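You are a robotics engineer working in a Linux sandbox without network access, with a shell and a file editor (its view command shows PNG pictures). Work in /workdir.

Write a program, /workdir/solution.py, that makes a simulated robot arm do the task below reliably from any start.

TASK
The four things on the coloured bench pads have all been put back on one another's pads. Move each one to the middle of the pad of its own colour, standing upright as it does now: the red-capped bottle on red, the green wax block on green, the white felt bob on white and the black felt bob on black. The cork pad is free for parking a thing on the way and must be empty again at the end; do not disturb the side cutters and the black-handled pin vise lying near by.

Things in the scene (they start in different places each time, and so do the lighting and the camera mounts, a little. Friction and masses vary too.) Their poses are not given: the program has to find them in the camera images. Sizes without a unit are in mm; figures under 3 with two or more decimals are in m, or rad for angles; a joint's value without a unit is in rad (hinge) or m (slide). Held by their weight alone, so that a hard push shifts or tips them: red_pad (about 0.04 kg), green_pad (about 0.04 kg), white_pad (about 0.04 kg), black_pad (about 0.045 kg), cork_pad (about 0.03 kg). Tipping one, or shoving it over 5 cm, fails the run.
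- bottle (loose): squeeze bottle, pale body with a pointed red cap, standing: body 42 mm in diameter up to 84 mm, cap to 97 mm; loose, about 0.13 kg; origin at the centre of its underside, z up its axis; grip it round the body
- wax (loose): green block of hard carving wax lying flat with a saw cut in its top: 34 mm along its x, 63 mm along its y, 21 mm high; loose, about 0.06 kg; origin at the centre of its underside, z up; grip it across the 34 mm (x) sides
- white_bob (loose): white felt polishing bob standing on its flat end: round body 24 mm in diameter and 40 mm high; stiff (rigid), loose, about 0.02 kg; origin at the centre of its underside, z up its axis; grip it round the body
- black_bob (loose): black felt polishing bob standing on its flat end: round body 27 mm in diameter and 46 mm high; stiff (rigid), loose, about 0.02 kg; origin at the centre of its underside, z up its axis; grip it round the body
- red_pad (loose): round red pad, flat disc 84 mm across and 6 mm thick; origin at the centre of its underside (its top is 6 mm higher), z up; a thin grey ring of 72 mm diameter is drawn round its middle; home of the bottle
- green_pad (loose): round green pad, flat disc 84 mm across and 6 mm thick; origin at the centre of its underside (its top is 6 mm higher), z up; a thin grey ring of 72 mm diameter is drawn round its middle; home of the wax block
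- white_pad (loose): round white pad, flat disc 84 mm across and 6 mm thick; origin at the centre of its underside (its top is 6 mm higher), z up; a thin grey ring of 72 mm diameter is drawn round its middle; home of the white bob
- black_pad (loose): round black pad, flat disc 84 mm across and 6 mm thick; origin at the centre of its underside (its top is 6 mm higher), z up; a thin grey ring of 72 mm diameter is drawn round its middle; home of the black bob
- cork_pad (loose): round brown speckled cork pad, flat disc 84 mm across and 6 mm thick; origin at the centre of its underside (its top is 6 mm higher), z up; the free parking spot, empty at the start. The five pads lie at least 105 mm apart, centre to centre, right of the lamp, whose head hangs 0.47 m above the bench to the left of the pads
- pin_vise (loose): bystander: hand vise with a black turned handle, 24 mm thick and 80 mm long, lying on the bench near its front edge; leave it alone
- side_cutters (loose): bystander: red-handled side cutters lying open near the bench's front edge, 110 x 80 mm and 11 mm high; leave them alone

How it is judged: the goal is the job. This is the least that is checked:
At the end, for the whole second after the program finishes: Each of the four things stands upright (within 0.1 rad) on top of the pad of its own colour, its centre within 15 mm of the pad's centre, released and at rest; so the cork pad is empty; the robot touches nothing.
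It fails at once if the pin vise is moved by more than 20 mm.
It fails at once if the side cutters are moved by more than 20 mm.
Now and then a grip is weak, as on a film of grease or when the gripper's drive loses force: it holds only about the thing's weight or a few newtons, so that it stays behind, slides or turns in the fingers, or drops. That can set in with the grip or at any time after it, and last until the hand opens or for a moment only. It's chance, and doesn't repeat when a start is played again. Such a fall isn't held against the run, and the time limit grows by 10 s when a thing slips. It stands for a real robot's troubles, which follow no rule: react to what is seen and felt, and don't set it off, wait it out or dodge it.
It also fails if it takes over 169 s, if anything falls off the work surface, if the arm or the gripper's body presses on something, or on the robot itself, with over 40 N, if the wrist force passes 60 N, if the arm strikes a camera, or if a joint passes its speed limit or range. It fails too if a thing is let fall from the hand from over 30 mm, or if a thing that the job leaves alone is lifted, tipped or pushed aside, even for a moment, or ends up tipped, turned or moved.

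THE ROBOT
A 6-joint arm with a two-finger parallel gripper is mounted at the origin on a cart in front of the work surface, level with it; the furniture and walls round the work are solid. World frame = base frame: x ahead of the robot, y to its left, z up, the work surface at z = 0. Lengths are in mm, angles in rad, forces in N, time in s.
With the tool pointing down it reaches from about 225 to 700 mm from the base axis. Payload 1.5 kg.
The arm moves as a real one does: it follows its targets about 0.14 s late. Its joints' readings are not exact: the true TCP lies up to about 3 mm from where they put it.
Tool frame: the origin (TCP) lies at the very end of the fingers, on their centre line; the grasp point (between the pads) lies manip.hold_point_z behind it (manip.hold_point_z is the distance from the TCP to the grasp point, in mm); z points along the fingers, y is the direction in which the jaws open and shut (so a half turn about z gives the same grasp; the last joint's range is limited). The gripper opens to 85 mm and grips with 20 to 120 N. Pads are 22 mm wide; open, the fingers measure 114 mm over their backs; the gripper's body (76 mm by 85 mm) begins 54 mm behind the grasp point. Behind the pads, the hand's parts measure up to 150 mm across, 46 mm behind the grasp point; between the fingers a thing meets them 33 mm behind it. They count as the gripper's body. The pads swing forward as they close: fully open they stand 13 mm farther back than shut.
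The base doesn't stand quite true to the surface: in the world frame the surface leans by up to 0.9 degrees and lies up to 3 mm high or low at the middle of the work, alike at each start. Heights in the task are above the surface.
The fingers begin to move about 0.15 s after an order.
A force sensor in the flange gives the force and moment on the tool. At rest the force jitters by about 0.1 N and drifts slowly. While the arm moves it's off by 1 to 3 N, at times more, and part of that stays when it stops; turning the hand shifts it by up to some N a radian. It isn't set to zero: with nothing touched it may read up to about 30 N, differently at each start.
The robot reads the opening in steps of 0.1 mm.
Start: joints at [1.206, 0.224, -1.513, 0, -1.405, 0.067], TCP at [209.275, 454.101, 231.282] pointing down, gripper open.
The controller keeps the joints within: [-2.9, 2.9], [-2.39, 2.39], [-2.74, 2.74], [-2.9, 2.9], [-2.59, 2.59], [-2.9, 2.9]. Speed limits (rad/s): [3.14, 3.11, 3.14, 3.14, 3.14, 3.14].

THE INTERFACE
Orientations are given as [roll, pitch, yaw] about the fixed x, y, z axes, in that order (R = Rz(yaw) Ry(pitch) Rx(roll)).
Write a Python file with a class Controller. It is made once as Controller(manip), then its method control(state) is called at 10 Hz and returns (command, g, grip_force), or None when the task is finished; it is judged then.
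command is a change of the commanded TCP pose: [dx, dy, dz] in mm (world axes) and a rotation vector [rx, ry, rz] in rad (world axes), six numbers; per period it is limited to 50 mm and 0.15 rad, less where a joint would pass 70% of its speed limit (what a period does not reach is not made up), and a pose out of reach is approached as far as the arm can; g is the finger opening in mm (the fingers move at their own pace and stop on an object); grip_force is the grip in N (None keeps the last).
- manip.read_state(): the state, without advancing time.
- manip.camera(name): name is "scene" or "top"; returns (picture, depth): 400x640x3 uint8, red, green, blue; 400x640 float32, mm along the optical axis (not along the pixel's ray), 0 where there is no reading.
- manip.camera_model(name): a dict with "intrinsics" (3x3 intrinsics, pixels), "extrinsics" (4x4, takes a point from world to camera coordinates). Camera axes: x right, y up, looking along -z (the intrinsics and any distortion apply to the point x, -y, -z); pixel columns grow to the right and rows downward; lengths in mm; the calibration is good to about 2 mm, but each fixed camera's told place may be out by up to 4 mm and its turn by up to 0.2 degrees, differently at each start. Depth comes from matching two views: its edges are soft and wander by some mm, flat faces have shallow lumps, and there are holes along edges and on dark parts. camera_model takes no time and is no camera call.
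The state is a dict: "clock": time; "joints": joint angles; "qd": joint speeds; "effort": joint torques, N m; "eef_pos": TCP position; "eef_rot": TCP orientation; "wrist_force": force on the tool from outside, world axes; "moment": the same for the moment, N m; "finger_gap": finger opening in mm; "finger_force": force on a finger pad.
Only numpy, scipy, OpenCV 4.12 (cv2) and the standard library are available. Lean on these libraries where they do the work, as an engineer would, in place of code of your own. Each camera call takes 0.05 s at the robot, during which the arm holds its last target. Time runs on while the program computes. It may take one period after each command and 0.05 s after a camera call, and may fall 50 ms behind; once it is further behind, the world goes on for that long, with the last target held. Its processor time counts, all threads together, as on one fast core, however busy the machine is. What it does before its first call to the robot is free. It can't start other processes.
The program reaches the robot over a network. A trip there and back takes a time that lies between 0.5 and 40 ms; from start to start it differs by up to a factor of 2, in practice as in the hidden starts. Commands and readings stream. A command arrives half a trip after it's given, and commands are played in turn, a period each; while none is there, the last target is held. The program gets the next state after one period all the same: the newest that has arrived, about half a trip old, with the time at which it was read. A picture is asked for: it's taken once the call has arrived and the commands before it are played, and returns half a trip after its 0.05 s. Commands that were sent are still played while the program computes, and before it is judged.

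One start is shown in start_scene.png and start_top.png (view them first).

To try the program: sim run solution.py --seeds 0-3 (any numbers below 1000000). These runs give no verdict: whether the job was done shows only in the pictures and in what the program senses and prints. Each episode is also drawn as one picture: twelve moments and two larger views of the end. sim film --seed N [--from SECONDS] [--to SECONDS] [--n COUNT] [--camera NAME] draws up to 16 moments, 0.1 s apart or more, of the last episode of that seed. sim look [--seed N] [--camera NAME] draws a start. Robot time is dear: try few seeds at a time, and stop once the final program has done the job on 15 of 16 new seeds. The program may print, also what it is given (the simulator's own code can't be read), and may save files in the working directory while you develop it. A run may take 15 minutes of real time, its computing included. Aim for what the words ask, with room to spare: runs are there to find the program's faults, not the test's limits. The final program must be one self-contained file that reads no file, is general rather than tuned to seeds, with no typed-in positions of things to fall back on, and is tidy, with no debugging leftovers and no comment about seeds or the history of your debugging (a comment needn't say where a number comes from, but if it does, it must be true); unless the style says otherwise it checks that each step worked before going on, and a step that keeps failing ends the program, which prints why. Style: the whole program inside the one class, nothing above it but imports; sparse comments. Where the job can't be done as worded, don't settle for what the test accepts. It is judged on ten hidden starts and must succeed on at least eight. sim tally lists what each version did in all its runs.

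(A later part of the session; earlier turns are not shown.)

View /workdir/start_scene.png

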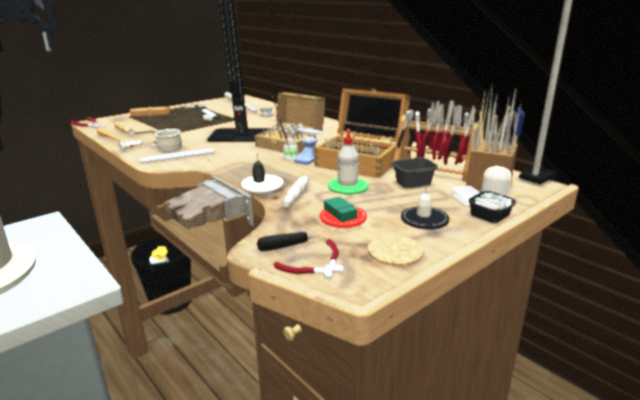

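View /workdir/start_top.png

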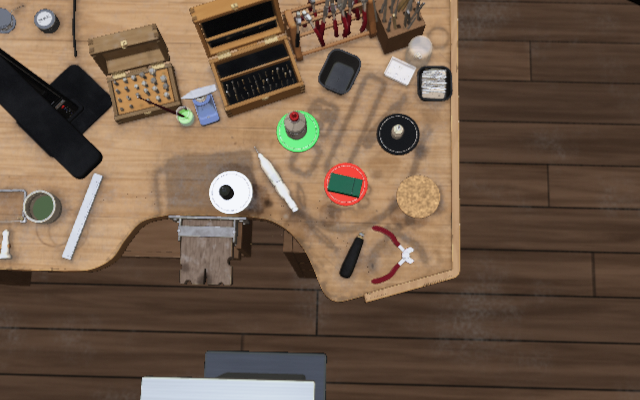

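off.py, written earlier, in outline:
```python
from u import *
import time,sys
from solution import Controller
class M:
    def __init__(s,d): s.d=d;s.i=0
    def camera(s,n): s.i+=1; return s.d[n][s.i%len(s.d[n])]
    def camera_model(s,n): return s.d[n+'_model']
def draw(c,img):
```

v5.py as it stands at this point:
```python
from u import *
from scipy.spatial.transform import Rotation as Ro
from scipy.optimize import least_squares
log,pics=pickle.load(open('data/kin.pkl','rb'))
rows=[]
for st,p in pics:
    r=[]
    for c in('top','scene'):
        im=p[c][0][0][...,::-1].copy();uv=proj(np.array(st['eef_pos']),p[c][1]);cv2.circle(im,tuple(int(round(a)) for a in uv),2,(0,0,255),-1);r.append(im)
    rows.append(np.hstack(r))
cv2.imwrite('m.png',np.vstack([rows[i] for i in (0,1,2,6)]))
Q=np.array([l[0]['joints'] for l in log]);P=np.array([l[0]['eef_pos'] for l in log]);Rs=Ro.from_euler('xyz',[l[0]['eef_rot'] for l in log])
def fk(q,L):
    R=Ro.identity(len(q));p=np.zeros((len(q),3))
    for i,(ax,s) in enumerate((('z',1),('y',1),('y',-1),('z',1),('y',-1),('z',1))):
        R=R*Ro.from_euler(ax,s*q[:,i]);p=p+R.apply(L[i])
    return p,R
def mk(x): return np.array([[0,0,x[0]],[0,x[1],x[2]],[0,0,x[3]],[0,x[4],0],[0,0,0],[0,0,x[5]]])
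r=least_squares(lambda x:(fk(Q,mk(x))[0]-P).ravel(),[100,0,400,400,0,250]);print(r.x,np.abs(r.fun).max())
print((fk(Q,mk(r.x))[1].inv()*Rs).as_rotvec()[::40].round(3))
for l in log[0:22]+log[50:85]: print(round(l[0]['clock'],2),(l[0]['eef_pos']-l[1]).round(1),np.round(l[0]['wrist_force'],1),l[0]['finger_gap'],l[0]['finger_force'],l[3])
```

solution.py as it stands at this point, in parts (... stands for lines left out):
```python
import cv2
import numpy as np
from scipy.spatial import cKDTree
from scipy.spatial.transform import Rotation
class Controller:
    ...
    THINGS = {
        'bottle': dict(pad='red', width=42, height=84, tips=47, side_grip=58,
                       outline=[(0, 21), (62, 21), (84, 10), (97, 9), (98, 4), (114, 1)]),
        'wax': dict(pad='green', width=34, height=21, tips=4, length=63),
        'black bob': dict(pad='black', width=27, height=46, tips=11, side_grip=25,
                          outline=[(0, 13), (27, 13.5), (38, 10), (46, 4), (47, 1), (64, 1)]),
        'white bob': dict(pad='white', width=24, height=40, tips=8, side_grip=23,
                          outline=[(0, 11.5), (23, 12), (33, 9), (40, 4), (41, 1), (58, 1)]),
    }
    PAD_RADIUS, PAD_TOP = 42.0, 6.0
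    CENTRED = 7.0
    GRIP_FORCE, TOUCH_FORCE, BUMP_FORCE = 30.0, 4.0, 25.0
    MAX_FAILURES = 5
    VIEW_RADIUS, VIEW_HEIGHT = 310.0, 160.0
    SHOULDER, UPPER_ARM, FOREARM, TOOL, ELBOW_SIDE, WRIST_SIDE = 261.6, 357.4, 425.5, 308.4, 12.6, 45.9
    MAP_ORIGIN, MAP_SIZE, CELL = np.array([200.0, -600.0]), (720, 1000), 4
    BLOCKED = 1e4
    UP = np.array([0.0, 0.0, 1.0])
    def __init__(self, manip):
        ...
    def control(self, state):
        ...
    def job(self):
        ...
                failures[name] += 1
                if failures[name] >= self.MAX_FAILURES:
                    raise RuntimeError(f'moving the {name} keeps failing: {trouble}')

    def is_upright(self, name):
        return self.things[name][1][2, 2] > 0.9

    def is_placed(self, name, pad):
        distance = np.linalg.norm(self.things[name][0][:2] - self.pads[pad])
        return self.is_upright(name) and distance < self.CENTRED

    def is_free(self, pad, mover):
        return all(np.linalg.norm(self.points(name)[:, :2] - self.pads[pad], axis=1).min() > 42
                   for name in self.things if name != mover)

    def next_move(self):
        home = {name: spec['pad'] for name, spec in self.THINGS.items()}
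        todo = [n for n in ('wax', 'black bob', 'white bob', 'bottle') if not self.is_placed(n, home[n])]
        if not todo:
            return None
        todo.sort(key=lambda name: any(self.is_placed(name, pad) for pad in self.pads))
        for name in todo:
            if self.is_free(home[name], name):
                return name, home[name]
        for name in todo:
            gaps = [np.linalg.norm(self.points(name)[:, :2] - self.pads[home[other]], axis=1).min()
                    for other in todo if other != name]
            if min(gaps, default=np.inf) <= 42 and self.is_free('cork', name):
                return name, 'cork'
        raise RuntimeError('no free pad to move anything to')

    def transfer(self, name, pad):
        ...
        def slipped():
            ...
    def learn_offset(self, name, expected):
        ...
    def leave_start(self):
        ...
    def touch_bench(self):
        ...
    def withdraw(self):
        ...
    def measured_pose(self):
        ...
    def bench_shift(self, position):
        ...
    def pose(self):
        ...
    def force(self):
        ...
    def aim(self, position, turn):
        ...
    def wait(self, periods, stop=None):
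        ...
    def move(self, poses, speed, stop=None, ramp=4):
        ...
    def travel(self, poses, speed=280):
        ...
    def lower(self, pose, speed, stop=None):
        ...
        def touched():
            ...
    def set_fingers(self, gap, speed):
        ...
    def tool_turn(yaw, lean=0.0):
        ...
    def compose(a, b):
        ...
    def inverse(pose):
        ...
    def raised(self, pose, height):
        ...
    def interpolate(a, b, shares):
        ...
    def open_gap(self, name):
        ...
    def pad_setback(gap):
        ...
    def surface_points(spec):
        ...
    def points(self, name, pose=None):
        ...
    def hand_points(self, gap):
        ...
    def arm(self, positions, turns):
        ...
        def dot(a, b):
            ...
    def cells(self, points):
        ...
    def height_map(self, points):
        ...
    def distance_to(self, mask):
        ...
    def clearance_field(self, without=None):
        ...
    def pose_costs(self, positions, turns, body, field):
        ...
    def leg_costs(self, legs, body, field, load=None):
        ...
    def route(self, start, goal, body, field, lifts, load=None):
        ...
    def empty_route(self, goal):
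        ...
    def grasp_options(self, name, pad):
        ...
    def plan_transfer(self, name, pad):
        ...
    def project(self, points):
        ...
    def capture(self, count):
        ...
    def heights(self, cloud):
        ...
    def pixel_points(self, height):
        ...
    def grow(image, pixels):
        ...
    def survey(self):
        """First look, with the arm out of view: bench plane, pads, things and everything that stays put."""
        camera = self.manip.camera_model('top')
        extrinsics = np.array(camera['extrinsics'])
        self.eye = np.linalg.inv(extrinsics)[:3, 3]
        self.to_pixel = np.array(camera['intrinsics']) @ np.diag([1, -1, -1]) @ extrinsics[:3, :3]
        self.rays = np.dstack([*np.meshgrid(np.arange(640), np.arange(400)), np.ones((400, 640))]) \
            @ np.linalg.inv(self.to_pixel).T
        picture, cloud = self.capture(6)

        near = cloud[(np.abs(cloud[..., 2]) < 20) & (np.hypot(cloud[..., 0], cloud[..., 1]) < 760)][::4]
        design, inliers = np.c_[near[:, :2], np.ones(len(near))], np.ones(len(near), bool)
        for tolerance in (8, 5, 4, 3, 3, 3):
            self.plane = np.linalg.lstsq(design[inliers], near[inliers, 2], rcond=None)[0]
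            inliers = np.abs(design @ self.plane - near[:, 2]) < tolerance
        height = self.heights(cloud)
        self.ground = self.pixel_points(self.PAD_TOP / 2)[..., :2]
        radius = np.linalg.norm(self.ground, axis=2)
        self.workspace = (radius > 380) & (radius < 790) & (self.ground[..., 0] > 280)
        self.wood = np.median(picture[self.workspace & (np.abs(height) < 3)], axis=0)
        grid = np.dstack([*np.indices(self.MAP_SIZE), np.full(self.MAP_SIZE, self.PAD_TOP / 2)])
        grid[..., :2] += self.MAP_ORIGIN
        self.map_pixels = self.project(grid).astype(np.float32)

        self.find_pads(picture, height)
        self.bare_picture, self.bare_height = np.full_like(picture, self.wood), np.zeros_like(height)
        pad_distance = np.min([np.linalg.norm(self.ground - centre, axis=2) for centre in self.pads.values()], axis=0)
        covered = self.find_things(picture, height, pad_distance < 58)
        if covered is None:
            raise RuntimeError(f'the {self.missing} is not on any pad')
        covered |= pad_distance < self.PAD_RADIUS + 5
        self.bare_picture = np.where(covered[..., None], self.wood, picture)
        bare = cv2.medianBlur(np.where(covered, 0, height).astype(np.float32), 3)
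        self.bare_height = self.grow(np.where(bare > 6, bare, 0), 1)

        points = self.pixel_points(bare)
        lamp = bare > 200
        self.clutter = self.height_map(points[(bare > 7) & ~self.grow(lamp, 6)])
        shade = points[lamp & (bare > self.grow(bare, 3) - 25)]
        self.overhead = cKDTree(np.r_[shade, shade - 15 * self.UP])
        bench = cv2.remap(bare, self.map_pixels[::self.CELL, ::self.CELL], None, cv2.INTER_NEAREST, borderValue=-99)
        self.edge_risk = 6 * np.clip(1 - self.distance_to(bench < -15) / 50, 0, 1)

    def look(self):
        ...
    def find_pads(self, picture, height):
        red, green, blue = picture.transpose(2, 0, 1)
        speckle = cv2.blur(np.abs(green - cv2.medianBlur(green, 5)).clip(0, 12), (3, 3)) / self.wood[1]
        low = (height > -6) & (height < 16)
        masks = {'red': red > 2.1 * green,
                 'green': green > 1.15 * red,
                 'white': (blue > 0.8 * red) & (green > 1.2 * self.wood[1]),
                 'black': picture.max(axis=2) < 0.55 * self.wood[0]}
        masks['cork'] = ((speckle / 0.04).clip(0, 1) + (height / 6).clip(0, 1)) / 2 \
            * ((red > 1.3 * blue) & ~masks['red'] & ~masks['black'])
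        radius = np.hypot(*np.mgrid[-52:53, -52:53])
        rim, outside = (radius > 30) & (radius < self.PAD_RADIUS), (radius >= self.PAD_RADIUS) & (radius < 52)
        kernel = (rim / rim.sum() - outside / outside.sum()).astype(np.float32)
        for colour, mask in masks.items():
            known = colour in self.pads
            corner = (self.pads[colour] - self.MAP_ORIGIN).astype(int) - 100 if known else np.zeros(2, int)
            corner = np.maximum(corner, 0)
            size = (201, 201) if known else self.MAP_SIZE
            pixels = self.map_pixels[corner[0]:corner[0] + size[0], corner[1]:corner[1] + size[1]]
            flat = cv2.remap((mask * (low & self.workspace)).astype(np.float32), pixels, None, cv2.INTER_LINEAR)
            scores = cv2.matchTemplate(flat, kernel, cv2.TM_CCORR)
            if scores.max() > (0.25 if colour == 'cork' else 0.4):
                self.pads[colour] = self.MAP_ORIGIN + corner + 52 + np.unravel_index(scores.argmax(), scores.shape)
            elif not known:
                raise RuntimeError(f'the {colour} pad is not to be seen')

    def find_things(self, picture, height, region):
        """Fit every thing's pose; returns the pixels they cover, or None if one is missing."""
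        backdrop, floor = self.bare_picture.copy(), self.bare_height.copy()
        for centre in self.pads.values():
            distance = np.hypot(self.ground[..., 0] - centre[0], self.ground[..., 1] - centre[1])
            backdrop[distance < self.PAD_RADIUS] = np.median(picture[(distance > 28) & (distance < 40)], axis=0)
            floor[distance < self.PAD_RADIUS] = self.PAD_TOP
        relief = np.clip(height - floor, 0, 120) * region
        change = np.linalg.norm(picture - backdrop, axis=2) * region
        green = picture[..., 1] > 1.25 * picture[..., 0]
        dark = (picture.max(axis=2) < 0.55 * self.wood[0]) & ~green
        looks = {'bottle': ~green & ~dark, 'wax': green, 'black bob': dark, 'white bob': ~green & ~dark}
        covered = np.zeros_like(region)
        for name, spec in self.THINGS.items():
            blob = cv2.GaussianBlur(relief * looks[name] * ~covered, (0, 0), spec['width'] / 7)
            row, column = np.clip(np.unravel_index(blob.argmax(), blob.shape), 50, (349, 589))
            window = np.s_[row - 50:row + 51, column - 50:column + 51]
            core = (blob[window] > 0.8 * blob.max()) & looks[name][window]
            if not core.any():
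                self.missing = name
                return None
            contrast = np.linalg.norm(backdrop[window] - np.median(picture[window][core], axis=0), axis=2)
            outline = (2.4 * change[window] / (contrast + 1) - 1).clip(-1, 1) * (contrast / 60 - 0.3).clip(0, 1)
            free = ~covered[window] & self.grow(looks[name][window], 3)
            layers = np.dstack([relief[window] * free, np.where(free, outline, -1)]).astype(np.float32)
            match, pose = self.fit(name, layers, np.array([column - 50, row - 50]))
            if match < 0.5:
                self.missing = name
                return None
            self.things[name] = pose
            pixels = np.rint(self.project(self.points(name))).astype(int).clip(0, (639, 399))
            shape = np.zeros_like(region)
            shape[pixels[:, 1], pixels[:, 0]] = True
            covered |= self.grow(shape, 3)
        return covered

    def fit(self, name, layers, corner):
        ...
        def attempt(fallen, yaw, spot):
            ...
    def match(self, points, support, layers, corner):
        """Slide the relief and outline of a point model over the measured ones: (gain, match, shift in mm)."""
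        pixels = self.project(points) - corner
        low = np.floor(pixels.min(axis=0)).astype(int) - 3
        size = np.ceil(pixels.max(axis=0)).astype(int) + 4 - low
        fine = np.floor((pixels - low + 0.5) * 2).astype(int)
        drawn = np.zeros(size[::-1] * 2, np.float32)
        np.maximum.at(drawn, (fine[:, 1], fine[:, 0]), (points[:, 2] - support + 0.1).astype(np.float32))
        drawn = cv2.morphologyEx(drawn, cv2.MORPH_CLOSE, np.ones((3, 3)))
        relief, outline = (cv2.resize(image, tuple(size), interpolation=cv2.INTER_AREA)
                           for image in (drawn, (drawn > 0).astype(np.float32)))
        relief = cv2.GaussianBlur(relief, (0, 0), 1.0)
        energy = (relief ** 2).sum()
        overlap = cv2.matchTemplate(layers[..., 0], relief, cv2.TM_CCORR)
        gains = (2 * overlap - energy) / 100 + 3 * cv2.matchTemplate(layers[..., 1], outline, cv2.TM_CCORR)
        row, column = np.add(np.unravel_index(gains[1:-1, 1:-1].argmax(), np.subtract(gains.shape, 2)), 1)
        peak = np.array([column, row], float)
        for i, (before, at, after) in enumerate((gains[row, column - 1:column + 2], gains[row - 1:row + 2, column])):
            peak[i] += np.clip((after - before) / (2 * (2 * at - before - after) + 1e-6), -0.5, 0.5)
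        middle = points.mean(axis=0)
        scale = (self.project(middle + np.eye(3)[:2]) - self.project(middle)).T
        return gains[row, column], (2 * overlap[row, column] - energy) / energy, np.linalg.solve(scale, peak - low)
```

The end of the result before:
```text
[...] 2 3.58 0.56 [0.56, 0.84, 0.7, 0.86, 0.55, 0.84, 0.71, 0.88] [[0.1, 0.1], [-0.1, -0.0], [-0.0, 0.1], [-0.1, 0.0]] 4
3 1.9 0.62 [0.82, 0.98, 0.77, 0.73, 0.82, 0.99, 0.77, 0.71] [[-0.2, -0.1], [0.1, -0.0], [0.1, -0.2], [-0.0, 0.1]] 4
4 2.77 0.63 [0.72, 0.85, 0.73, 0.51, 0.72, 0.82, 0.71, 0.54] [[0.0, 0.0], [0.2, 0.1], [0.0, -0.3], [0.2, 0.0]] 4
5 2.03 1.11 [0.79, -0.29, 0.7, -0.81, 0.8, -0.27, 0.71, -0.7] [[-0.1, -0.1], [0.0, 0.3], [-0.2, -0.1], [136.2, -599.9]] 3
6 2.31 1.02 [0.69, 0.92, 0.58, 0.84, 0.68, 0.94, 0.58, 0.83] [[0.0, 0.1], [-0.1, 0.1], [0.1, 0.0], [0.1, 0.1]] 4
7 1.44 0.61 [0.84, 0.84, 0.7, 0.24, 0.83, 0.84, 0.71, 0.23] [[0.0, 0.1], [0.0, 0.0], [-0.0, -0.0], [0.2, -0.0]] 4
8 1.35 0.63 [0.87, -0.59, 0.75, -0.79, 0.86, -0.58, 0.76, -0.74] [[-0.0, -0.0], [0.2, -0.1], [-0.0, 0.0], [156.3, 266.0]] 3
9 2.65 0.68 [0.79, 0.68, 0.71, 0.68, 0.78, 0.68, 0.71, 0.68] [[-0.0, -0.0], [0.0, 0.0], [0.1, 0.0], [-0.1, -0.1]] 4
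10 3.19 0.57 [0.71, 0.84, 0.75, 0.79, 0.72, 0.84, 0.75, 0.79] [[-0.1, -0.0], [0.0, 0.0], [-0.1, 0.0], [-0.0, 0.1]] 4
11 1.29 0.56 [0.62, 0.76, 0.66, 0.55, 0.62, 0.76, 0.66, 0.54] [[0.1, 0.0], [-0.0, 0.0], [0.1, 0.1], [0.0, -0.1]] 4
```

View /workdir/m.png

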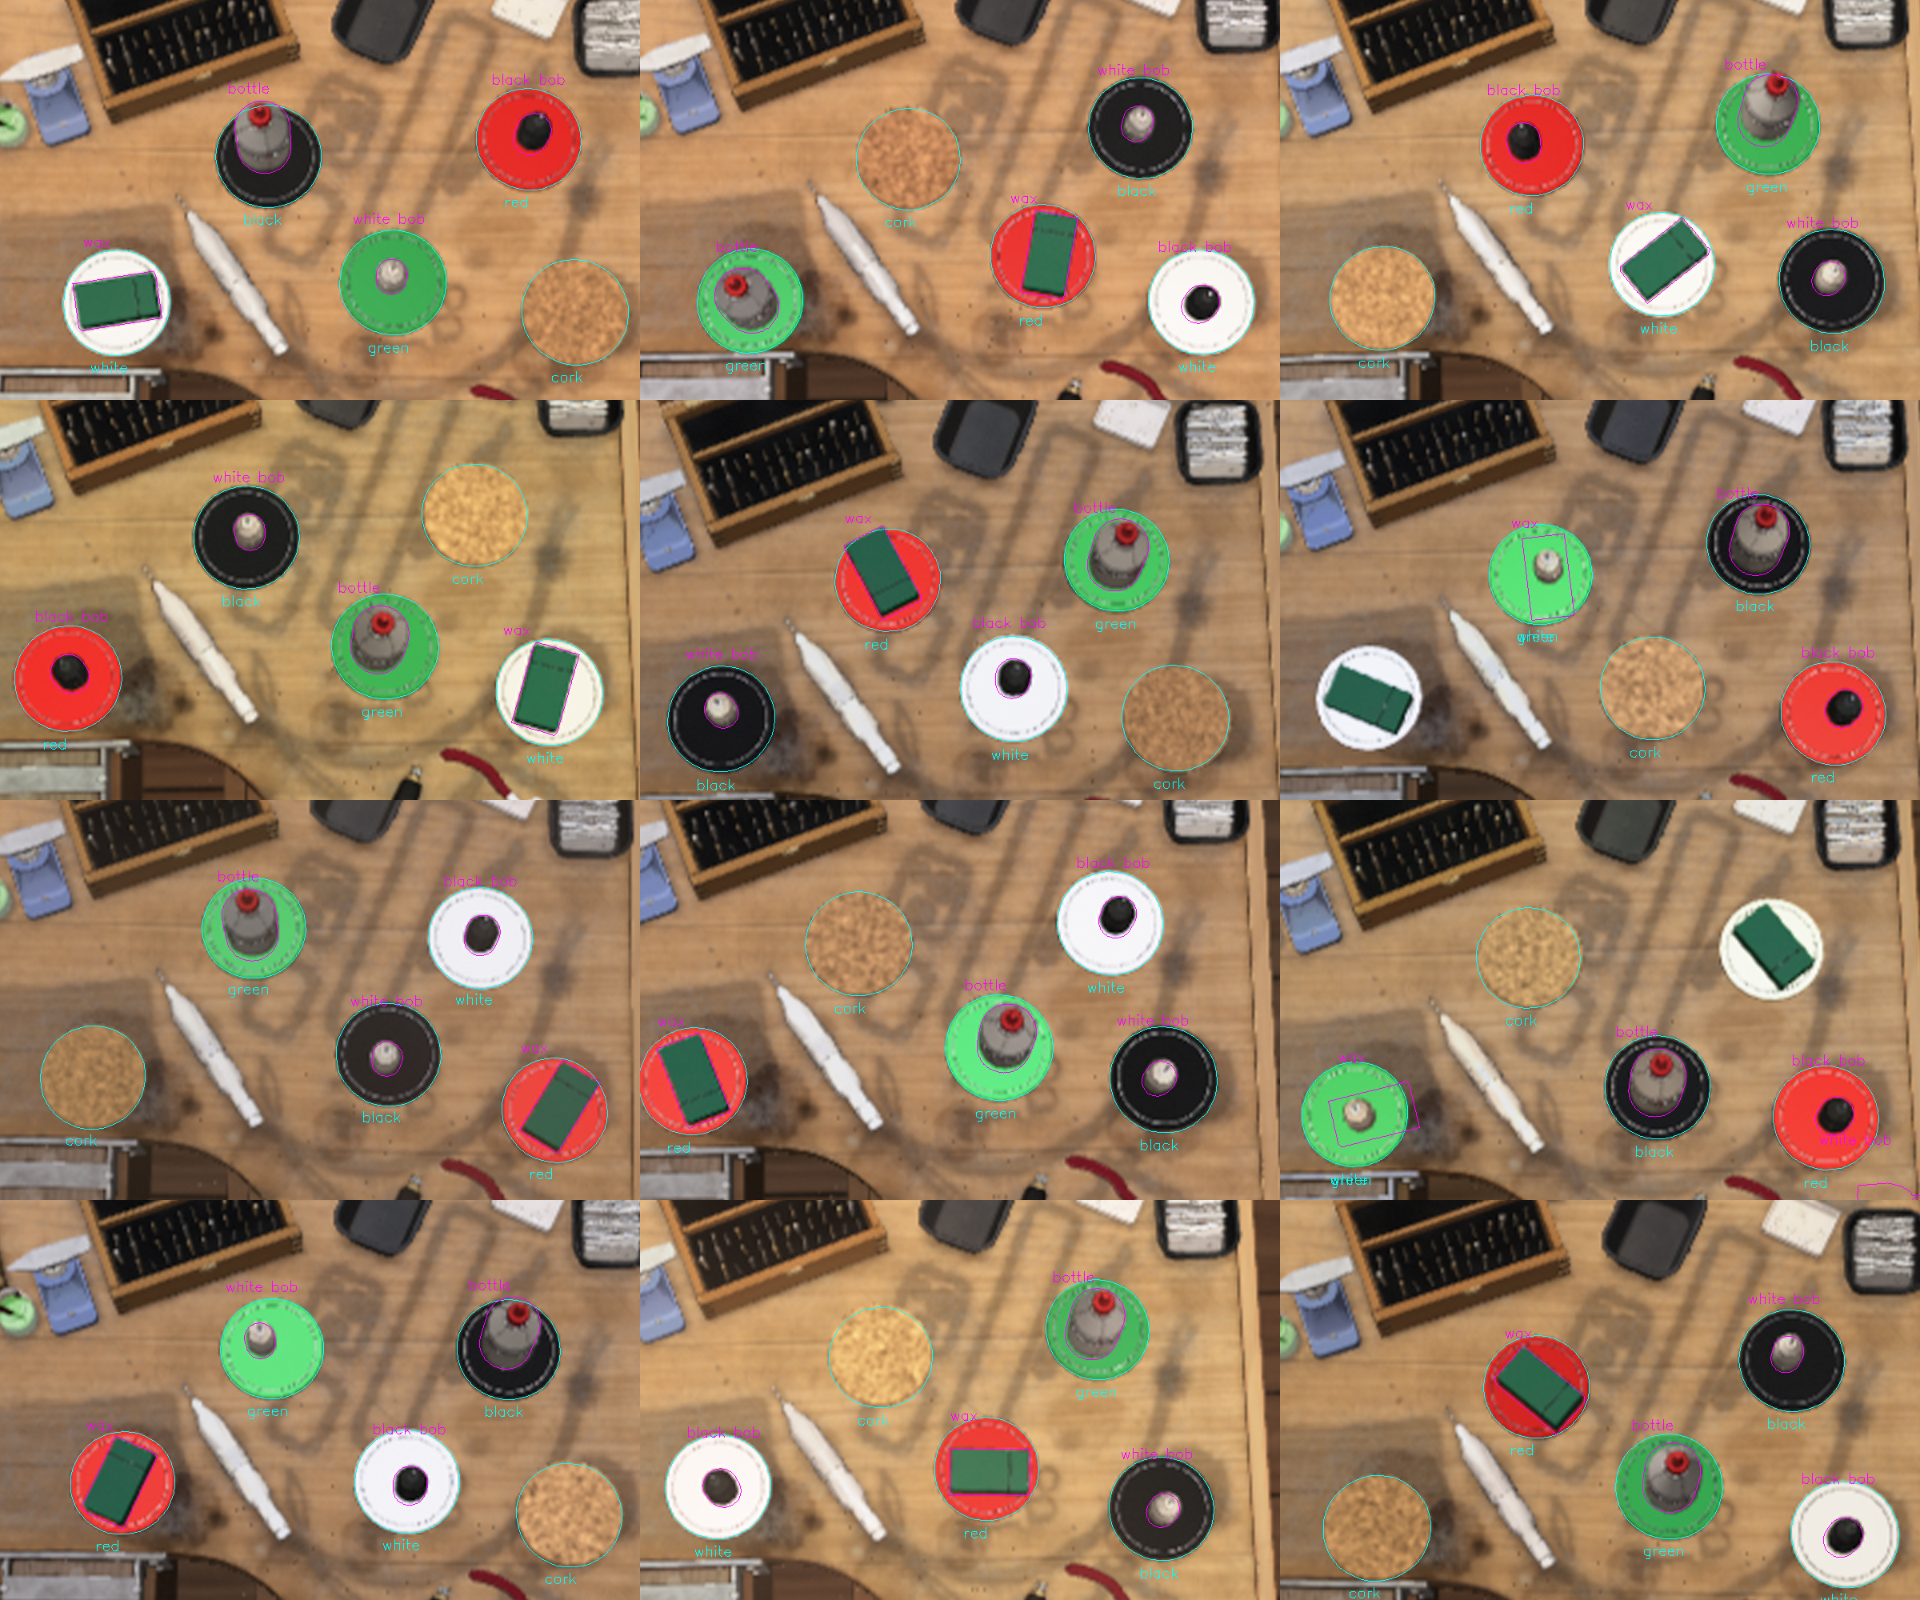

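```bash
cd /workdir; python3 - <<'E'
s=open('solution.py').read()
s=s.replace("'white': (blue > 0.8 * red) & (green > 1.2 * self.wood[1]),","'white': (blue > 0.8 * red) & (green < 1.15 * red) & (green > 1.2 * self.wood[1]),")
open('solution.py','w').write(s)
E
cat > v8.py <<'E'
from off import *
res={}
for k in range(12):
    d=load(k);c=Controller(M(d));c.state=d['state'];of=c.fit;c.fit=lambda *a:(1,of(*a)[1]);c.survey()
    pic,cl=c.capture(3);h=c.heights(cl)
    for n in c.things:
        P=c.points(n);q=c.project(P);lo=np.floor(q.min(0)).astype(int)-5;sz=np.ceil(q.max(0)).astype(int)+6-lo
        f=np.floor((q-lo+.5)*4).astype(int);D=np.zeros(sz[::-1]*4,np.float32);np.maximum.at(D,(f[:,1],f[:,0]),(P[:,2]-6).astype(np.float32))
        D=cv2.morphologyEx(D,cv2.MORPH_CLOSE,np.ones((5,5)));D=cv2.resize(D,tuple(sz),interpolation=cv2.INTER_AREA)
        o=h[lo[1]:lo[1]+sz[1],lo[0]:lo[0]+sz[0]]-6
        r=[]
        for s in (.7,1,1.4,1.8,2.3):
            T=cv2.GaussianBlur(D,(0,0),s);A=np.c_[T.ravel(),np.ones(T.size)];w=np.linalg.lstsq(A,o.ravel(),rcond=None)[0];r.append([np.std(A@w-o.ravel()),*w])
        res.setdefault(n,[]).append(r)
for n in res: print(n);print(np.mean(res[n],0).round(2).T);print(np.array(res[n])[:,2,1:].round(2).T)
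d=load(0)
import cProfile,pstats
c=Controller(M(d));c.state=d['state'];cv2.setNumThreads(1)
p=cProfile.Profile();p.enable();c.survey();list(c.look());p.disable();pstats.Stats(p).sort_stats('tottime').print_stats(12)
E
OMP_NUM_THREADS=1 python3 v8.py
```

```text
bottle
[[ 9.45  8.39  7.27  6.51  6.05]
 [ 0.94  0.97  1.01  1.05  1.1 ]
 [-0.35 -1.08 -2.02 -2.95 -4.15]]
[[ 1.05  1.05  0.94  1.01  0.98  1.01  0.98  1.04  1.05  1.02  0.98  1.02]
 [-1.55 -1.29 -4.81 -0.17 -3.05 -0.84 -3.81 -1.3  -0.98 -2.16 -3.5  -0.75]]
wax
[[ 3.68  3.46  3.22  3.07  2.98]
 [ 1.04  1.07  1.11  1.15  1.21]
 [-2.61 -2.81 -3.08 -3.35 -3.7 ]]
[[ 1.13  1.09  1.17  1.1   1.1   1.14  1.16  1.1   1.09  1.11  1.05  1.11]
 [-4.56 -3.32 -3.82 -1.16 -2.77 -2.03 -2.97 -2.5  -4.42 -4.17 -1.67 -3.58]]
black bob
[[ 3.24  2.91  2.6   2.47  2.54]
 [ 0.86  0.89  0.93  0.98  1.05]
 [ 0.02 -0.23 -0.61 -1.04 -1.69]]
[[ 0.95  0.88  0.95  0.91  0.95  0.93  0.91  0.94  0.94  0.94  0.95  0.91]
 [-0.82 -0.4  -1.05  1.18 -0.79 -0.91 -1.96 -0.92 -0.05 -0.66 -0.46 -0.5 ]]
white bob
[[ 3.22  2.95  2.72  2.64  2.72]
 [ 0.83  0.86  0.91  0.97  1.06]
 [ 0.61  0.38  0.04 -0.36 -0.95]]
[[ 0.95  0.95  0.97  0.88  0.85  0.99  0.96  0.79  0.84  0.92  0.95  0.89]
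 [ 0.26  1.11  1.58  1.58 -0.96  1.19  1.03 -2.91 -1.66 -0.18  0.52 -1.1 ]]
         39173 function calls in 1.691 seconds

   Ordered by: internal time
   List reduced from 189 to 12 due to restriction <12>

   ncalls  tottime  percall  cumtime  percall filename:lineno(function)
      398    0.391    0.001    0.391    0.001 {matchTemplate}
      874    0.277    0.000    0.277    0.000 {method 'reduce' of 'numpy.ufunc' objects}
      591    0.266    0.000    0.266    0.000 /workdir/solution.py:490(project)
      194    0.100    0.001    0.794    0.004 /workdir/solution.py:664(match)
        2    0.090    0.045    1.085    0.542 /workdir/solution.py:601(find_things)
        1    0.059    0.059    1.036    1.036 /workdir/solution.py:522(survey)
      195    0.052    0.000    0.052    0.000 {method 'at' of 'numpy.ufunc' objects}
      202    0.046    0.000    0.046    0.000 /workdir/solution.py:310(points)
       11    0.034    0.003    0.034    0.003 {remap}
      202    0.028    0.000    0.028    0.000 {GaussianBlur}
      194    0.027    0.000    0.896    0.005 /workdir/solution.py:642(attempt)
        2    0.025    0.013    0.056    0.028 /workdir/solution.py:495(capture)
```

```bash
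cd /workdir; python3 - <<'E'
s=open('solution.py').read()
s=s.replace("relief = cv2.GaussianBlur(relief, (0, 0), 1.0)","relief = cv2.GaussianBlur(relief, (0, 0), 1.7)").replace("if match < 0.5:","if match < 0.1:")
open('solution.py','w').write(s)
E
cat > plan.py <<'E'
from off import *
from scipy.spatial.transform import Rotation as Ro
cv2.setNumThreads(1)
log,pics=pickle.load(open('data/kin.pkl','rb'));log=log[:215]
c=Controller(M(load(0)))
q,_=c.arm(np.array([l[0]['eef_pos'] for l in log]),Ro.from_euler('xyz',[l[0]['eef_rot'] for l in log]).as_matrix())
print('ik err',np.abs(q-np.array([l[0]['joints'] for l in log])).max(0))
def stats(c,poses,body,field):
    P,R=(np.concatenate(x) for x in zip(*[c.interpolate(a,b,np.linspace(0,1,30)) for a,b in zip(poses,poses[1:])]))
    q,b=c.arm(P,R);pts=body@R.swapaxes(1,2)+P[:,None]
    cl=field[(np.clip(pts[...,2]//4,0,59).astype(int),*c.cells(pts))].min()
    return 'cl%2.0f lamp%3.0f z%s'%(cl,c.overhead.query(b)[0].min()-34,[int(p[0][2]) for p in poses])
def setup(k):
    d=load(k);c=Controller(M(d));c.state=d['state'];c.target=c.measured_pose();c.survey();c.survey_view=None
    g=c.leave_start();next(g);c.target=(c.view[0]+c.bench_shift(c.view[0]),c.view[1]);return c
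if __name__=='__main__':
 for k in range(12):
    c=setup(k);print('---',k)
    while mv:=c.next_move():
        n,p=mv;t=time.process_time()
        pick,carry,place,held=c.plan_transfer(n,p);c.opening=c.open_gap(n);c.target=(c.view[0]+c.bench_shift(c.view[0]),c.view[1])
        ap=c.empty_route(pick);t=time.process_time()-t
        s1=stats(c,ap[:-1],c.hand_points(c.opening),c.clearance_field())
        s2=stats(c,carry,np.r_[c.hand_points(c.THINGS[n]['width']),c.points(n,held)[::50]],c.clearance_field(n))
        c.things[n]=c.compose(place,held);c.target=(place[0]+c.bench_shift(place[0]),place[1])
        s3=stats(c,c.empty_route(c.view)[1:],c.hand_points(c.opening),c.clearance_field())
        side=np.linalg.norm((carry[2][0]-(pick[0]+place[0])/2)[:2])
        print('%-9s'%n,pick[0][:2].round(),place[0][:2].round(),'%.2fs'%t,'|',s1,'|',s2,'side%d'%side,'|',s3)
E
OMP_NUM_THREADS=1 python3 plan.py
```

```text
ik err [6.43559747e-05 3.00253518e-04 4.78952783e-04 1.68923681e-05
 1.78699264e-04 8.31741718e-05]
--- 0
bottle    [632. -99.] [ 500. -344.] 0.73s | cl20 lamp 55 z[160, 160, 115, 81] | cl19 lamp116 z[51, 94, 94, 94, 51] side0 | cl19 lamp148 z[81, 135, 160, 160]
black bob [ 641. -311.] [ 626. -102.] 0.89s | cl19 lamp140 z[160, 160, 118, 46] | cl24 lamp121 z[16, 57, 57, 57, 16] side0 | cl18 lamp 86 z[46, 118, 160, 160]
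bottle    [ 500. -344.] [ 641. -310.] 0.70s | cl19 lamp148 z[160, 160, 135, 81] | cl24 lamp252 z[51, 94, 94, 94, 51] side0 | cl21 lamp140 z[81, 115, 160, 160]
wax       [506.  14.] [ 500. -344.] 0.76s | cl23 lamp 37 z[160, 160, 94, 38] | cl14 lamp 51 z[8, 40, 60, 40, 8] side29 | cl23 lamp148 z[38, 94, 160, 160]
white bob [ 526. -199.] [507.  16.] 0.81s | cl19 lamp133 z[160, 160, 96, 43] | cl24 lamp 40 z[13, 51, 51, 51, 13] side64 | cl18 lamp 23 z[43, 116, 160, 160]
wax       [ 500. -344.] [ 524. -201.] 1.17s | cl23 lamp148 z[160, 160, 94, 38] | cl24 lamp203 z[8, 40, 40, 40, 8] side0 | cl23 lamp134 z[38, 94, 160, 160]
--- 1
wax       [ 524. -225.] [ 607. -113.] 0.66s | cl23 lamp143 z[160, 160, 94, 38] | cl24 lamp132 z[8, 40, 40, 40, 8] side0 | cl24 lamp 99 z[38, 94, 160, 160]
/workdir/solution.py:364: RuntimeWarning: overflow encountered in multiply
  return cv2.distanceTransform((~mask).astype(np.uint8), cv2.DIST_L2, 5) * self.CELL
Traceback (most recent call last):
  File "/workdir/plan.py", line 21, in <module>
    pick,carry,place,held=c.plan_transfer(n,p);c.opening=c.open_gap(n);c.target=(c.view[0]+c.bench_shift(c.view[0]),c.view[1])
                          ~~~~~~~~~~~~~~~^^^^^
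  File "/workdir/solution.py", line 485, in plan_transfer
    raise RuntimeError(f'no clear way to move the {name} to the {pad} pad')
RuntimeError: no clear way to move the bottle to the red pad
```

```bash
cd /workdir; cat > v9.py <<'E'
from plan import *
ims=[]
for k in range(12):
    c=setup(k);D=c.overhead.data;D=D[D[:,1]<270];print(k,len(D),np.percentile(D[:,2],[0,.5,2,10,50,100]).round())
    im=np.zeros((300,300,3),np.uint8);D=D[np.argsort(-D[:,2])]
    col=cv2.applyColorMap(np.uint8(np.clip((D[:,2]-400)/100,0,1)*255),cv2.COLORMAP_TURBO)[:,0]
    for p,cc in zip(D,col): cv2.circle(im,(int(300-p[1]),int(680-p[0])),1,cc.tolist(),-1)
    ims.append(im)
cv2.imwrite('m.png',np.vstack([np.hstack(ims[i:i+4]) for i in range(0,12,4)]))
E
OMP_NUM_THREADS=1 python3 v9.py
```

View /workdir/m.png

```text
ik err [6.43559747e-05 3.00253518e-04 4.78952783e-04 1.68923681e-05
 1.78699264e-04 8.31741718e-05]
0 9708 [436. 444. 452. 465. 468. 484.]
1 8716 [439. 444. 451. 465. 468. 485.]
2 8644 [438. 442. 451. 464. 467. 483.]
3 7562 [440. 443. 451. 465. 468. 484.]
4 8060 [435. 443. 449. 464. 468. 484.]
5 8356 [438. 443. 449. 463. 466. 483.]
6 8416 [430. 443. 449. 463. 467. 483.]
7 7688 [434. 441. 447. 462. 466. 482.]
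8 8034 [438. 444. 452. 465. 468. 484.]
9 9034 [436. 443. 452. 464. 467. 483.]
10 7684 [433. 442. 449. 463. 466. 482.]
11 8802 [439. 443. 451. 464. 467. 483.]
```

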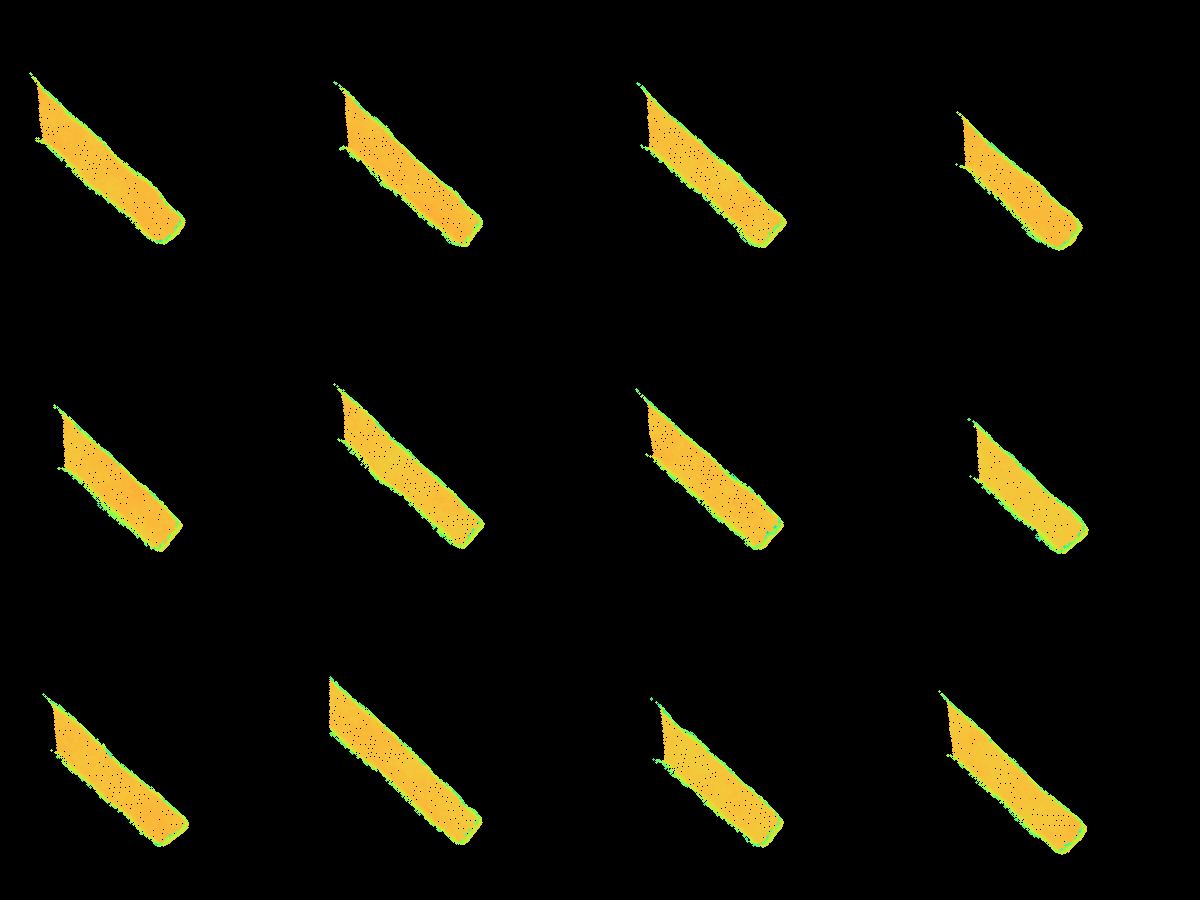

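```bash
cd /workdir; python3 - <<'E'
s=open('solution.py').read()
s=s.replace("""        shade = points[lamp & (bare > self.grow(bare, 3) - 25)]
        self.overhead = cKDTree(np.r_[shade, shade - 15 * self.UP])
""","""        top = self.grow(bare, 6)
        shade = self.pixel_points(top)[lamp & (bare > 0.7 * top)]
        self.overhead = cKDTree(np.r_[shade, shade - 22 * self.UP])
""")
s=s.replace("cv2.DIST_L2, 5) * self.CELL","cv2.DIST_L2, 5).clip(0, 100) * self.CELL")
s=s.replace("todo.sort(key=lambda name: any(self.is_placed(name, pad) for pad in self.pads))","todo.sort(key=lambda name: any(self.is_placed(name, pad, 25) for pad in self.pads))")
s=s.replace("""    def is_placed(self, name, pad):
        distance = np.linalg.norm(self.things[name][0][:2] - self.pads[pad])
        return self.is_upright(name) and distance < self.CENTRED
""","""    def is_placed(self, name, pad, within=CENTRED):
        return self.is_upright(name) and np.linalg.norm(self.things[name][0][:2] - self.pads[pad]) < within
""")
open('solution.py','w').write(s)
E
OMP_NUM_THREADS=1 python3 plan.py
```

```text
ik err [6.43559747e-05 3.00253518e-04 4.78952783e-04 1.68923681e-05
 1.78699264e-04 8.31741718e-05]
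--- 0
wax       [506.  14.] [ 500. -344.] 0.93s | cl23 lamp 47 z[160, 160, 94, 38] | cl14 lamp 53 z[8, 40, 60, 40, 8] side29 | cl23 lamp141 z[38, 94, 160, 160]
white bob [ 526. -199.] [507.  16.] 0.86s | cl19 lamp127 z[160, 160, 96, 43] | cl18 lamp 47 z[13, 51, 51, 51, 13] side64 | cl20 lamp 26 z[63, 116, 160, 160]
wax       [ 500. -344.] [ 524. -201.] 0.99s | cl23 lamp141 z[160, 160, 94, 38] | cl24 lamp196 z[8, 40, 40, 40, 8] side0 | cl23 lamp127 z[38, 94, 160, 160]
black bob [ 641. -311.] [ 500. -344.] 1.04s | cl19 lamp134 z[160, 160, 98, 46] | cl24 lamp249 z[16, 57, 57, 57, 16] side0 | cl16 lamp141 z[46, 118, 160, 160]
bottle    [632. -99.] [ 641. -310.] 0.94s | cl20 lamp 79 z[160, 160, 115, 81] | cl24 lamp111 z[51, 94, 94, 94, 51] side0 | cl21 lamp133 z[81, 115, 160, 160]
black bob [ 500. -344.] [ 626. -102.] 0.89s | cl15 lamp141 z[160, 160, 118, 46] | cl24 lamp115 z[16, 57, 57, 57, 16] side29 | cl18 lamp 80 z[46, 118, 160, 160]
--- 1
wax       [ 524. -225.] [ 607. -113.] 0.89s | cl23 lamp137 z[160, 160, 94, 38] | cl24 lamp126 z[8, 40, 40, 40, 8] side0 | cl24 lamp 95 z[38, 94, 160, 160]
bottle    [487.  11.] [ 526. -221.] 0.87s | cl16 lamp 22 z[160, 160, 115, 81] | cl24 lamp 14 z[51, 94, 94, 94, 51] side29 | cl19 lamp135 z[81, 115, 160, 160]
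wax       [ 607. -113.] [493.  13.] 0.83s | cl24 lamp 95 z[160, 160, 94, 38] | cl19 lamp 51 z[8, 40, 40, 40, 8] side64 | cl23 lamp 51 z[38, 94, 160, 160]
black bob [ 482. -343.] [ 607. -113.] 0.81s | cl16 lamp145 z[160, 160, 118, 46] | cl24 lamp125 z[16, 57, 57, 57, 16] side64 | cl24 lamp 90 z[66, 118, 160, 160]
white bob [ 629. -298.] [ 487. -346.] 0.93s | cl19 lamp128 z[160, 160, 156, 43] | cl24 lamp242 z[13, 51, 51, 51, 13] side0 | cl16 lamp145 z[43, 116, 160, 160]
black bob [ 607. -113.] [ 630. -302.] 0.85s | cl24 lamp 90 z[160, 160, 118, 66] | cl24 lamp125 z[16, 57, 57, 57, 16] side0 | cl19 lamp129 z[66, 138, 160, 160]
--- 2
wax       [ 520. -208.] [499.  18.] 1.19s | cl23 lamp128 z[160, 160, 94, 38] | cl16 lamp 53 z[8, 40, 40, 40, 8] side29 | cl23 lamp 47 z[38, 94, 160, 160]
white bob [ 501. -336.] [ 520. -206.] 0.70s | cl19 lamp141 z[160, 160, 116, 43] | cl24 lamp199 z[13, 51, 51, 51, 13] side0 | cl19 lamp127 z[43, 116, 160, 160]
black bob [618. -98.] [ 502. -341.] 1.01s | cl18 lamp 77 z[160, 160, 118, 46] | cl19 lamp111 z[16, 57, 57, 57, 16] side0 | cl18 lamp141 z[46, 118, 160, 160]
bottle    [ 635. -293.] [ 621. -104.] 1.20s | cl20 lamp131 z[160, 160, 115, 81] | cl24 lamp114 z[51, 94, 94, 94, 51] side0 | cl21 lamp 80 z[81, 115, 160, 160]
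wax       [499.  18.] [ 633. -296.] 1.44s | cl23 lamp 47 z[160, 160, 94, 38] | cl11 lamp 53 z[8, 40, 60, 40, 8] side29 | cl23 lamp132 z[38, 94, 160, 160]
--- 3
wax       [ 482. -338.] [ 625. -289.] 0.89s | cl23 lamp140 z[160, 160, 94, 38] | cl24 lamp237 z[8, 40, 40, 40, 8] side0 | cl19 lamp122 z[38, 134, 160, 160]
white bob [ 610. -110.] [ 481. -343.] 0.76s | cl23 lamp 87 z[160, 160, 116, 63] | cl18 lamp124 z[13, 51, 51, 51, 13] side29 | cl16 lamp140 z[43, 116, 160, 160]
black bob [499.  30.] [ 610. -107.] 1.18s | cl19 lamp 23 z[160, 160, 118, 66] | cl24 lamp 36 z[16, 57, 57, 57, 16] side64 | cl18 lamp 89 z[46, 98, 160, 160]
bottle    [ 519. -209.] [499.  34.] 0.88s | cl19 lamp129 z[160, 160, 115, 81] | cl12 lamp 15 z[51, 94, 94, 94, 51] side64 | cl16 lamp 29 z[61, 115, 160, 160]
wax       [ 625. -289.] [ 520. -215.] 0.94s | cl24 lamp133 z[160, 160, 94, 38] | cl24 lamp208 z[8, 40, 40, 40, 8] side0 | cl23 lamp131 z[38, 94, 160, 160]
--- 4
wax       [ 618. -105.] [ 498. -332.] 0.90s | cl23 lamp 88 z[160, 160, 94, 38] | cl12 lamp122 z[8, 40, 40, 40, 8] side109 | cl23 lamp141 z[38, 94, 160, 160]
bottle    [ 622. -289.] [ 616. -109.] 0.79s | cl19 lamp132 z[160, 160, 115, 81] | cl24 lamp121 z[51, 94, 94, 94, 51] side0 | cl20 lamp 85 z[81, 115, 160, 160]
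wax       [ 498. -332.] [ 627. -292.] 0.76s | cl23 lamp141 z[160, 160, 94, 38] | cl24 lamp239 z[8, 40, 40, 40, 8] side0 | cl20 lamp123 z[38, 94, 160, 160]
black bob [ 530. -205.] [ 498. -332.] 0.79s | cl14 lamp128 z[160, 160, 98, 26] | cl24 lamp199 z[16, 57, 57, 57, 16] side0 | cl19 lamp141 z[46, 118, 160, 160]
white bob [512.  22.] [ 525. -206.] 0.83s | cl20 lamp 25 z[160, 160, 116, 63] | cl20 lamp 43 z[13, 51, 51, 51, 13] side29 | cl19 lamp127 z[43, 116, 160, 160]
black bob [ 498. -332.] [508.  24.] 0.74s | cl19 lamp141 z[160, 160, 118, 66] | cl20 lamp 41 z[16, 57, 57, 57, 16] side29 | cl18 lamp 30 z[66, 98, 160, 160]
--- 5
wax       [503.  25.] [ 511. -201.] 0.79s | cl24 lamp 44 z[160, 160, 94, 38] | cl16 lamp 47 z[8, 40, 40, 40, 8] side0 | cl22 lamp129 z[38, 94, 160, 160]
white bob [ 609. -118.] [507.  27.] 0.91s | cl19 lamp 93 z[160, 160, 96, 43] | cl24 lamp 39 z[13, 51, 51, 51, 13] side64 | cl23 lamp 23 z[63, 116, 160, 160]
wax       [ 511. -201.] [ 607. -112.] 0.85s | cl22 lamp129 z[160, 160, 94, 38] | cl24 lamp125 z[8, 40, 40, 40, 8] side0 | cl22 lamp 91 z[38, 94, 160, 160]
black bob [ 488. -351.] [ 511. -201.] 0.75s | cl24 lamp142 z[160, 160, 118, 66] | cl24 lamp200 z[16, 57, 57, 57, 16] side0 | cl24 lamp128 z[66, 118, 160, 160]
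bottle    [ 623. -287.] [ 488. -345.] 0.74s | cl23 lamp132 z[160, 160, 115, 81] | cl24 lamp232 z[51, 94, 94, 94, 51] side0 | cl20 lamp142 z[81, 115, 160, 160]
black bob [ 511. -201.] [ 629. -291.] 0.75s | cl19 lamp129 z[160, 160, 98, 46] | cl24 lamp200 z[16, 57, 57, 57, 16] side0 | cl19 lamp132 z[46, 118, 160, 160]
--- 6
wax       [ 483. -353.] [500.  18.] 0.77s | cl23 lamp144 z[160, 160, 94, 38] | cl14 lamp 52 z[8, 40, 60, 40, 8] side29 | cl23 lamp 46 z[38, 94, 160, 160]
bottle    [ 619. -106.] [ 482. -351.] 0.73s | cl20 lamp 84 z[160, 160, 115, 81] | cl24 lamp117 z[51, 94, 94, 94, 51] side29 | cl19 lamp144 z[81, 115, 160, 160]
wax       [500.  18.] [ 626. -107.] 0.86s | cl23 lamp 46 z[160, 160, 94, 38] | cl20 lamp 51 z[8, 40, 40, 40, 8] side29 | cl23 lamp 88 z[38, 94, 160, 160]
black bob [ 619. -290.] [500.  18.] 1.03s | cl18 lamp134 z[160, 160, 118, 46] | cl20 lamp 45 z[16, 57, 57, 57, 16] side0 | cl17 lamp 31 z[46, 118, 160, 160]
white bob [ 517. -216.] [ 622. -291.] 0.86s | cl20 lamp132 z[160, 160, 96, 43] | cl24 lamp208 z[13, 51, 51, 51, 13] side0 | cl19 lamp134 z[43, 116, 160, 160]
black bob [500.  18.] [ 524. -218.] 0.81s | cl17 lamp 31 z[160, 160, 118, 46] | cl20 lamp 45 z[16, 57, 57, 57, 16] side29 | cl19 lamp132 z[46, 98, 160, 160]
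--- 7
wax       [499.  24.] [ 609. -102.] 0.88s | cl24 lamp 41 z[160, 160, 94, 38] | cl20 lamp 43 z[8, 40, 40, 40, 8] side29 | cl24 lamp 81 z[38, 94, 160, 160]
bottle    [ 525. -214.] [501.  27.] 0.80s | cl19 lamp122 z[160, 160, 115, 81] | cl24 lamp 13 z[51, 94, 94, 94, 51] side29 | cl13 lamp 21 z[61, 115, 160, 160]
wax       [ 609. -102.] [ 525. -211.] 0.71s | cl24 lamp 81 z[160, 160, 94, 38] | cl24 lamp113 z[8, 40, 40, 40, 8] side0 | cl22 lamp122 z[38, 94, 160, 160]
black bob [ 624. -305.] [ 609. -102.] 0.76s | cl18 lamp127 z[160, 160, 118, 46] | cl24 lamp111 z[16, 57, 57, 57, 16] side0 | cl19 lamp 76 z[46, 118, 160, 160]
white bob [ 496. -333.] [ 624. -301.] 0.81s | cl19 lamp135 z[160, 160, 116, 43] | cl24 lamp237 z[13, 51, 51, 51, 13] side0 | cl18 lamp127 z[43, 96, 160, 160]
black bob [ 609. -102.] [ 498. -339.] 0.74s | cl19 lamp 76 z[160, 160, 118, 46] | cl23 lamp111 z[16, 57, 57, 57, 16] side29 | cl24 lamp135 z[66, 118, 160, 160]
--- 8
wax       [ 622. -309.] [ 623. -112.] 0.72s | cl17 lamp142 z[160, 160, 154, 58] | cl24 lamp122 z[8, 40, 40, 40, 8] side0 | cl23 lamp 89 z[38, 94, 160, 160]
white bob [491.  24.] [ 624. -309.] 0.87s | cl18 lamp 27 z[160, 160, 116, 63] | cl19 lamp 47 z[13, 51, 51, 51, 13] side0 | cl16 lamp124 z[63, 136, 160, 160]
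wax       [ 623. -112.] [497.  28.] 0.78s | cl23 lamp 89 z[160, 160, 94, 38] | cl17 lamp 46 z[8, 40, 40, 40, 8] side29 | cl24 lamp 45 z[38, 94, 160, 160]
black bob [ 483. -350.] [ 623. -112.] 0.64s | cl18 lamp142 z[160, 160, 118, 46] | cl24 lamp121 z[16, 57, 57, 57, 16] side29 | cl17 lamp 84 z[46, 118, 160, 160]
bottle    [ 509. -211.] [ 485. -346.] 0.71s | cl22 lamp129 z[160, 160, 115, 81] | cl24 lamp203 z[51, 94, 94, 94, 51] side0 | cl17 lamp142 z[81, 135, 160, 160]
black bob [ 623. -112.] [ 513. -213.] 0.79s | cl19 lamp 84 z[160, 160, 118, 46] | cl24 lamp121 z[16, 57, 57, 57, 16] side0 | cl19 lamp129 z[46, 118, 160, 160]
--- 9
wax       [510.  18.] [ 489. -340.] 0.76s | cl23 lamp 47 z[160, 160, 94, 38] | cl13 lamp 52 z[8, 40, 60, 40, 8] side109 | cl23 lamp143 z[38, 94, 160, 160]
bottle    [ 629. -290.] [512.  17.] 0.75s | cl19 lamp135 z[160, 160, 115, 81] | cl24 lamp 17 z[51, 94, 94, 94, 51] side0 | cl13 lamp 23 z[61, 115, 160, 160]
black bob [ 508. -213.] [ 625. -293.] 0.69s | cl19 lamp134 z[160, 160, 118, 46] | cl24 lamp211 z[16, 57, 57, 57, 16] side0 | cl20 lamp136 z[46, 118, 160, 160]
white bob [626. -92.] [ 515. -211.] 0.74s | cl17 lamp 78 z[160, 160, 116, 43] | cl24 lamp111 z[13, 51, 51, 51, 13] side0 | cl19 lamp134 z[43, 96, 160, 160]
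wax       [ 489. -340.] [ 624. -101.] 1.02s | cl23 lamp143 z[160, 160, 94, 38] | cl20 lamp119 z[8, 40, 40, 40, 8] side29 | cl24 lamp 88 z[38, 94, 160, 160]
--- 10
wax       [ 514. -201.] [ 613. -116.] 0.80s | cl23 lamp130 z[160, 160, 94, 38] | cl24 lamp127 z[8, 40, 40, 40, 8] side0 | cl23 lamp 92 z[38, 94, 160, 160]
bottle    [ 627. -287.] [ 519. -199.] 0.80s | cl21 lamp133 z[160, 160, 115, 81] | cl24 lamp196 z[51, 94, 94, 94, 51] side0 | cl22 lamp128 z[81, 115, 160, 160]
wax       [ 613. -116.] [ 632. -293.] 0.81s | cl23 lamp 92 z[160, 160, 94, 38] | cl24 lamp127 z[8, 40, 40, 40, 8] side0 | cl20 lamp140 z[38, 154, 160, 160]
black bob [506.  11.] [ 613. -116.] 1.10s | cl21 lamp 27 z[160, 160, 118, 66] | cl24 lamp 46 z[16, 57, 57, 57, 16] side64 | cl20 lamp 91 z[46, 98, 160, 160]
white bob [ 479. -337.] [510.  16.] 0.82s | cl18 lamp141 z[160, 160, 136, 63] | cl16 lamp 47 z[13, 51, 51, 51, 13] side29 | cl18 lamp 42 z[43, 96, 160, 160]
black bob [ 613. -116.] [ 483. -338.] 0.87s | cl17 lamp 87 z[160, 160, 118, 46] | cl24 lamp126 z[16, 57, 57, 57, 16] side29 | cl16 lamp141 z[46, 118, 160, 160]
--- 11
wax       [ 597. -105.] [487.  20.] 0.77s | cl22 lamp 87 z[160, 160, 94, 38] | cl17 lamp 43 z[8, 40, 40, 40, 8] side64 | cl23 lamp 47 z[38, 94, 160, 160]
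bottle    [ 524. -208.] [ 603. -102.] 0.75s | cl21 lamp125 z[160, 160, 115, 81] | cl24 lamp112 z[51, 94, 94, 94, 51] side0 | cl20 lamp 80 z[81, 115, 160, 160]
wax       [487.  20.] [ 524. -208.] 0.71s | cl23 lamp 47 z[160, 160, 94, 38] | cl12 lamp 52 z[8, 40, 40, 40, 8] side0 | cl22 lamp126 z[38, 94, 160, 160]
black bob [ 483. -341.] [487.  20.] 0.83s | cl19 lamp138 z[160, 160, 118, 46] | cl20 lamp 46 z[16, 57, 57, 57, 16] side0 | cl19 lamp 24 z[66, 118, 160, 160]
white bob [ 629. -300.] [ 488. -346.] 0.70s | cl19 lamp130 z[160, 160, 116, 43] | cl24 lamp239 z[13, 51, 51, 51, 13] side0 | cl16 lamp138 z[43, 116, 160, 160]
black bob [487.  20.] [ 628. -305.] 0.79s | cl19 lamp 34 z[160, 160, 118, 46] | cl20 lamp 46 z[16, 57, 57, 57, 16] side0 | cl18 lamp135 z[66, 138, 160, 160]
```

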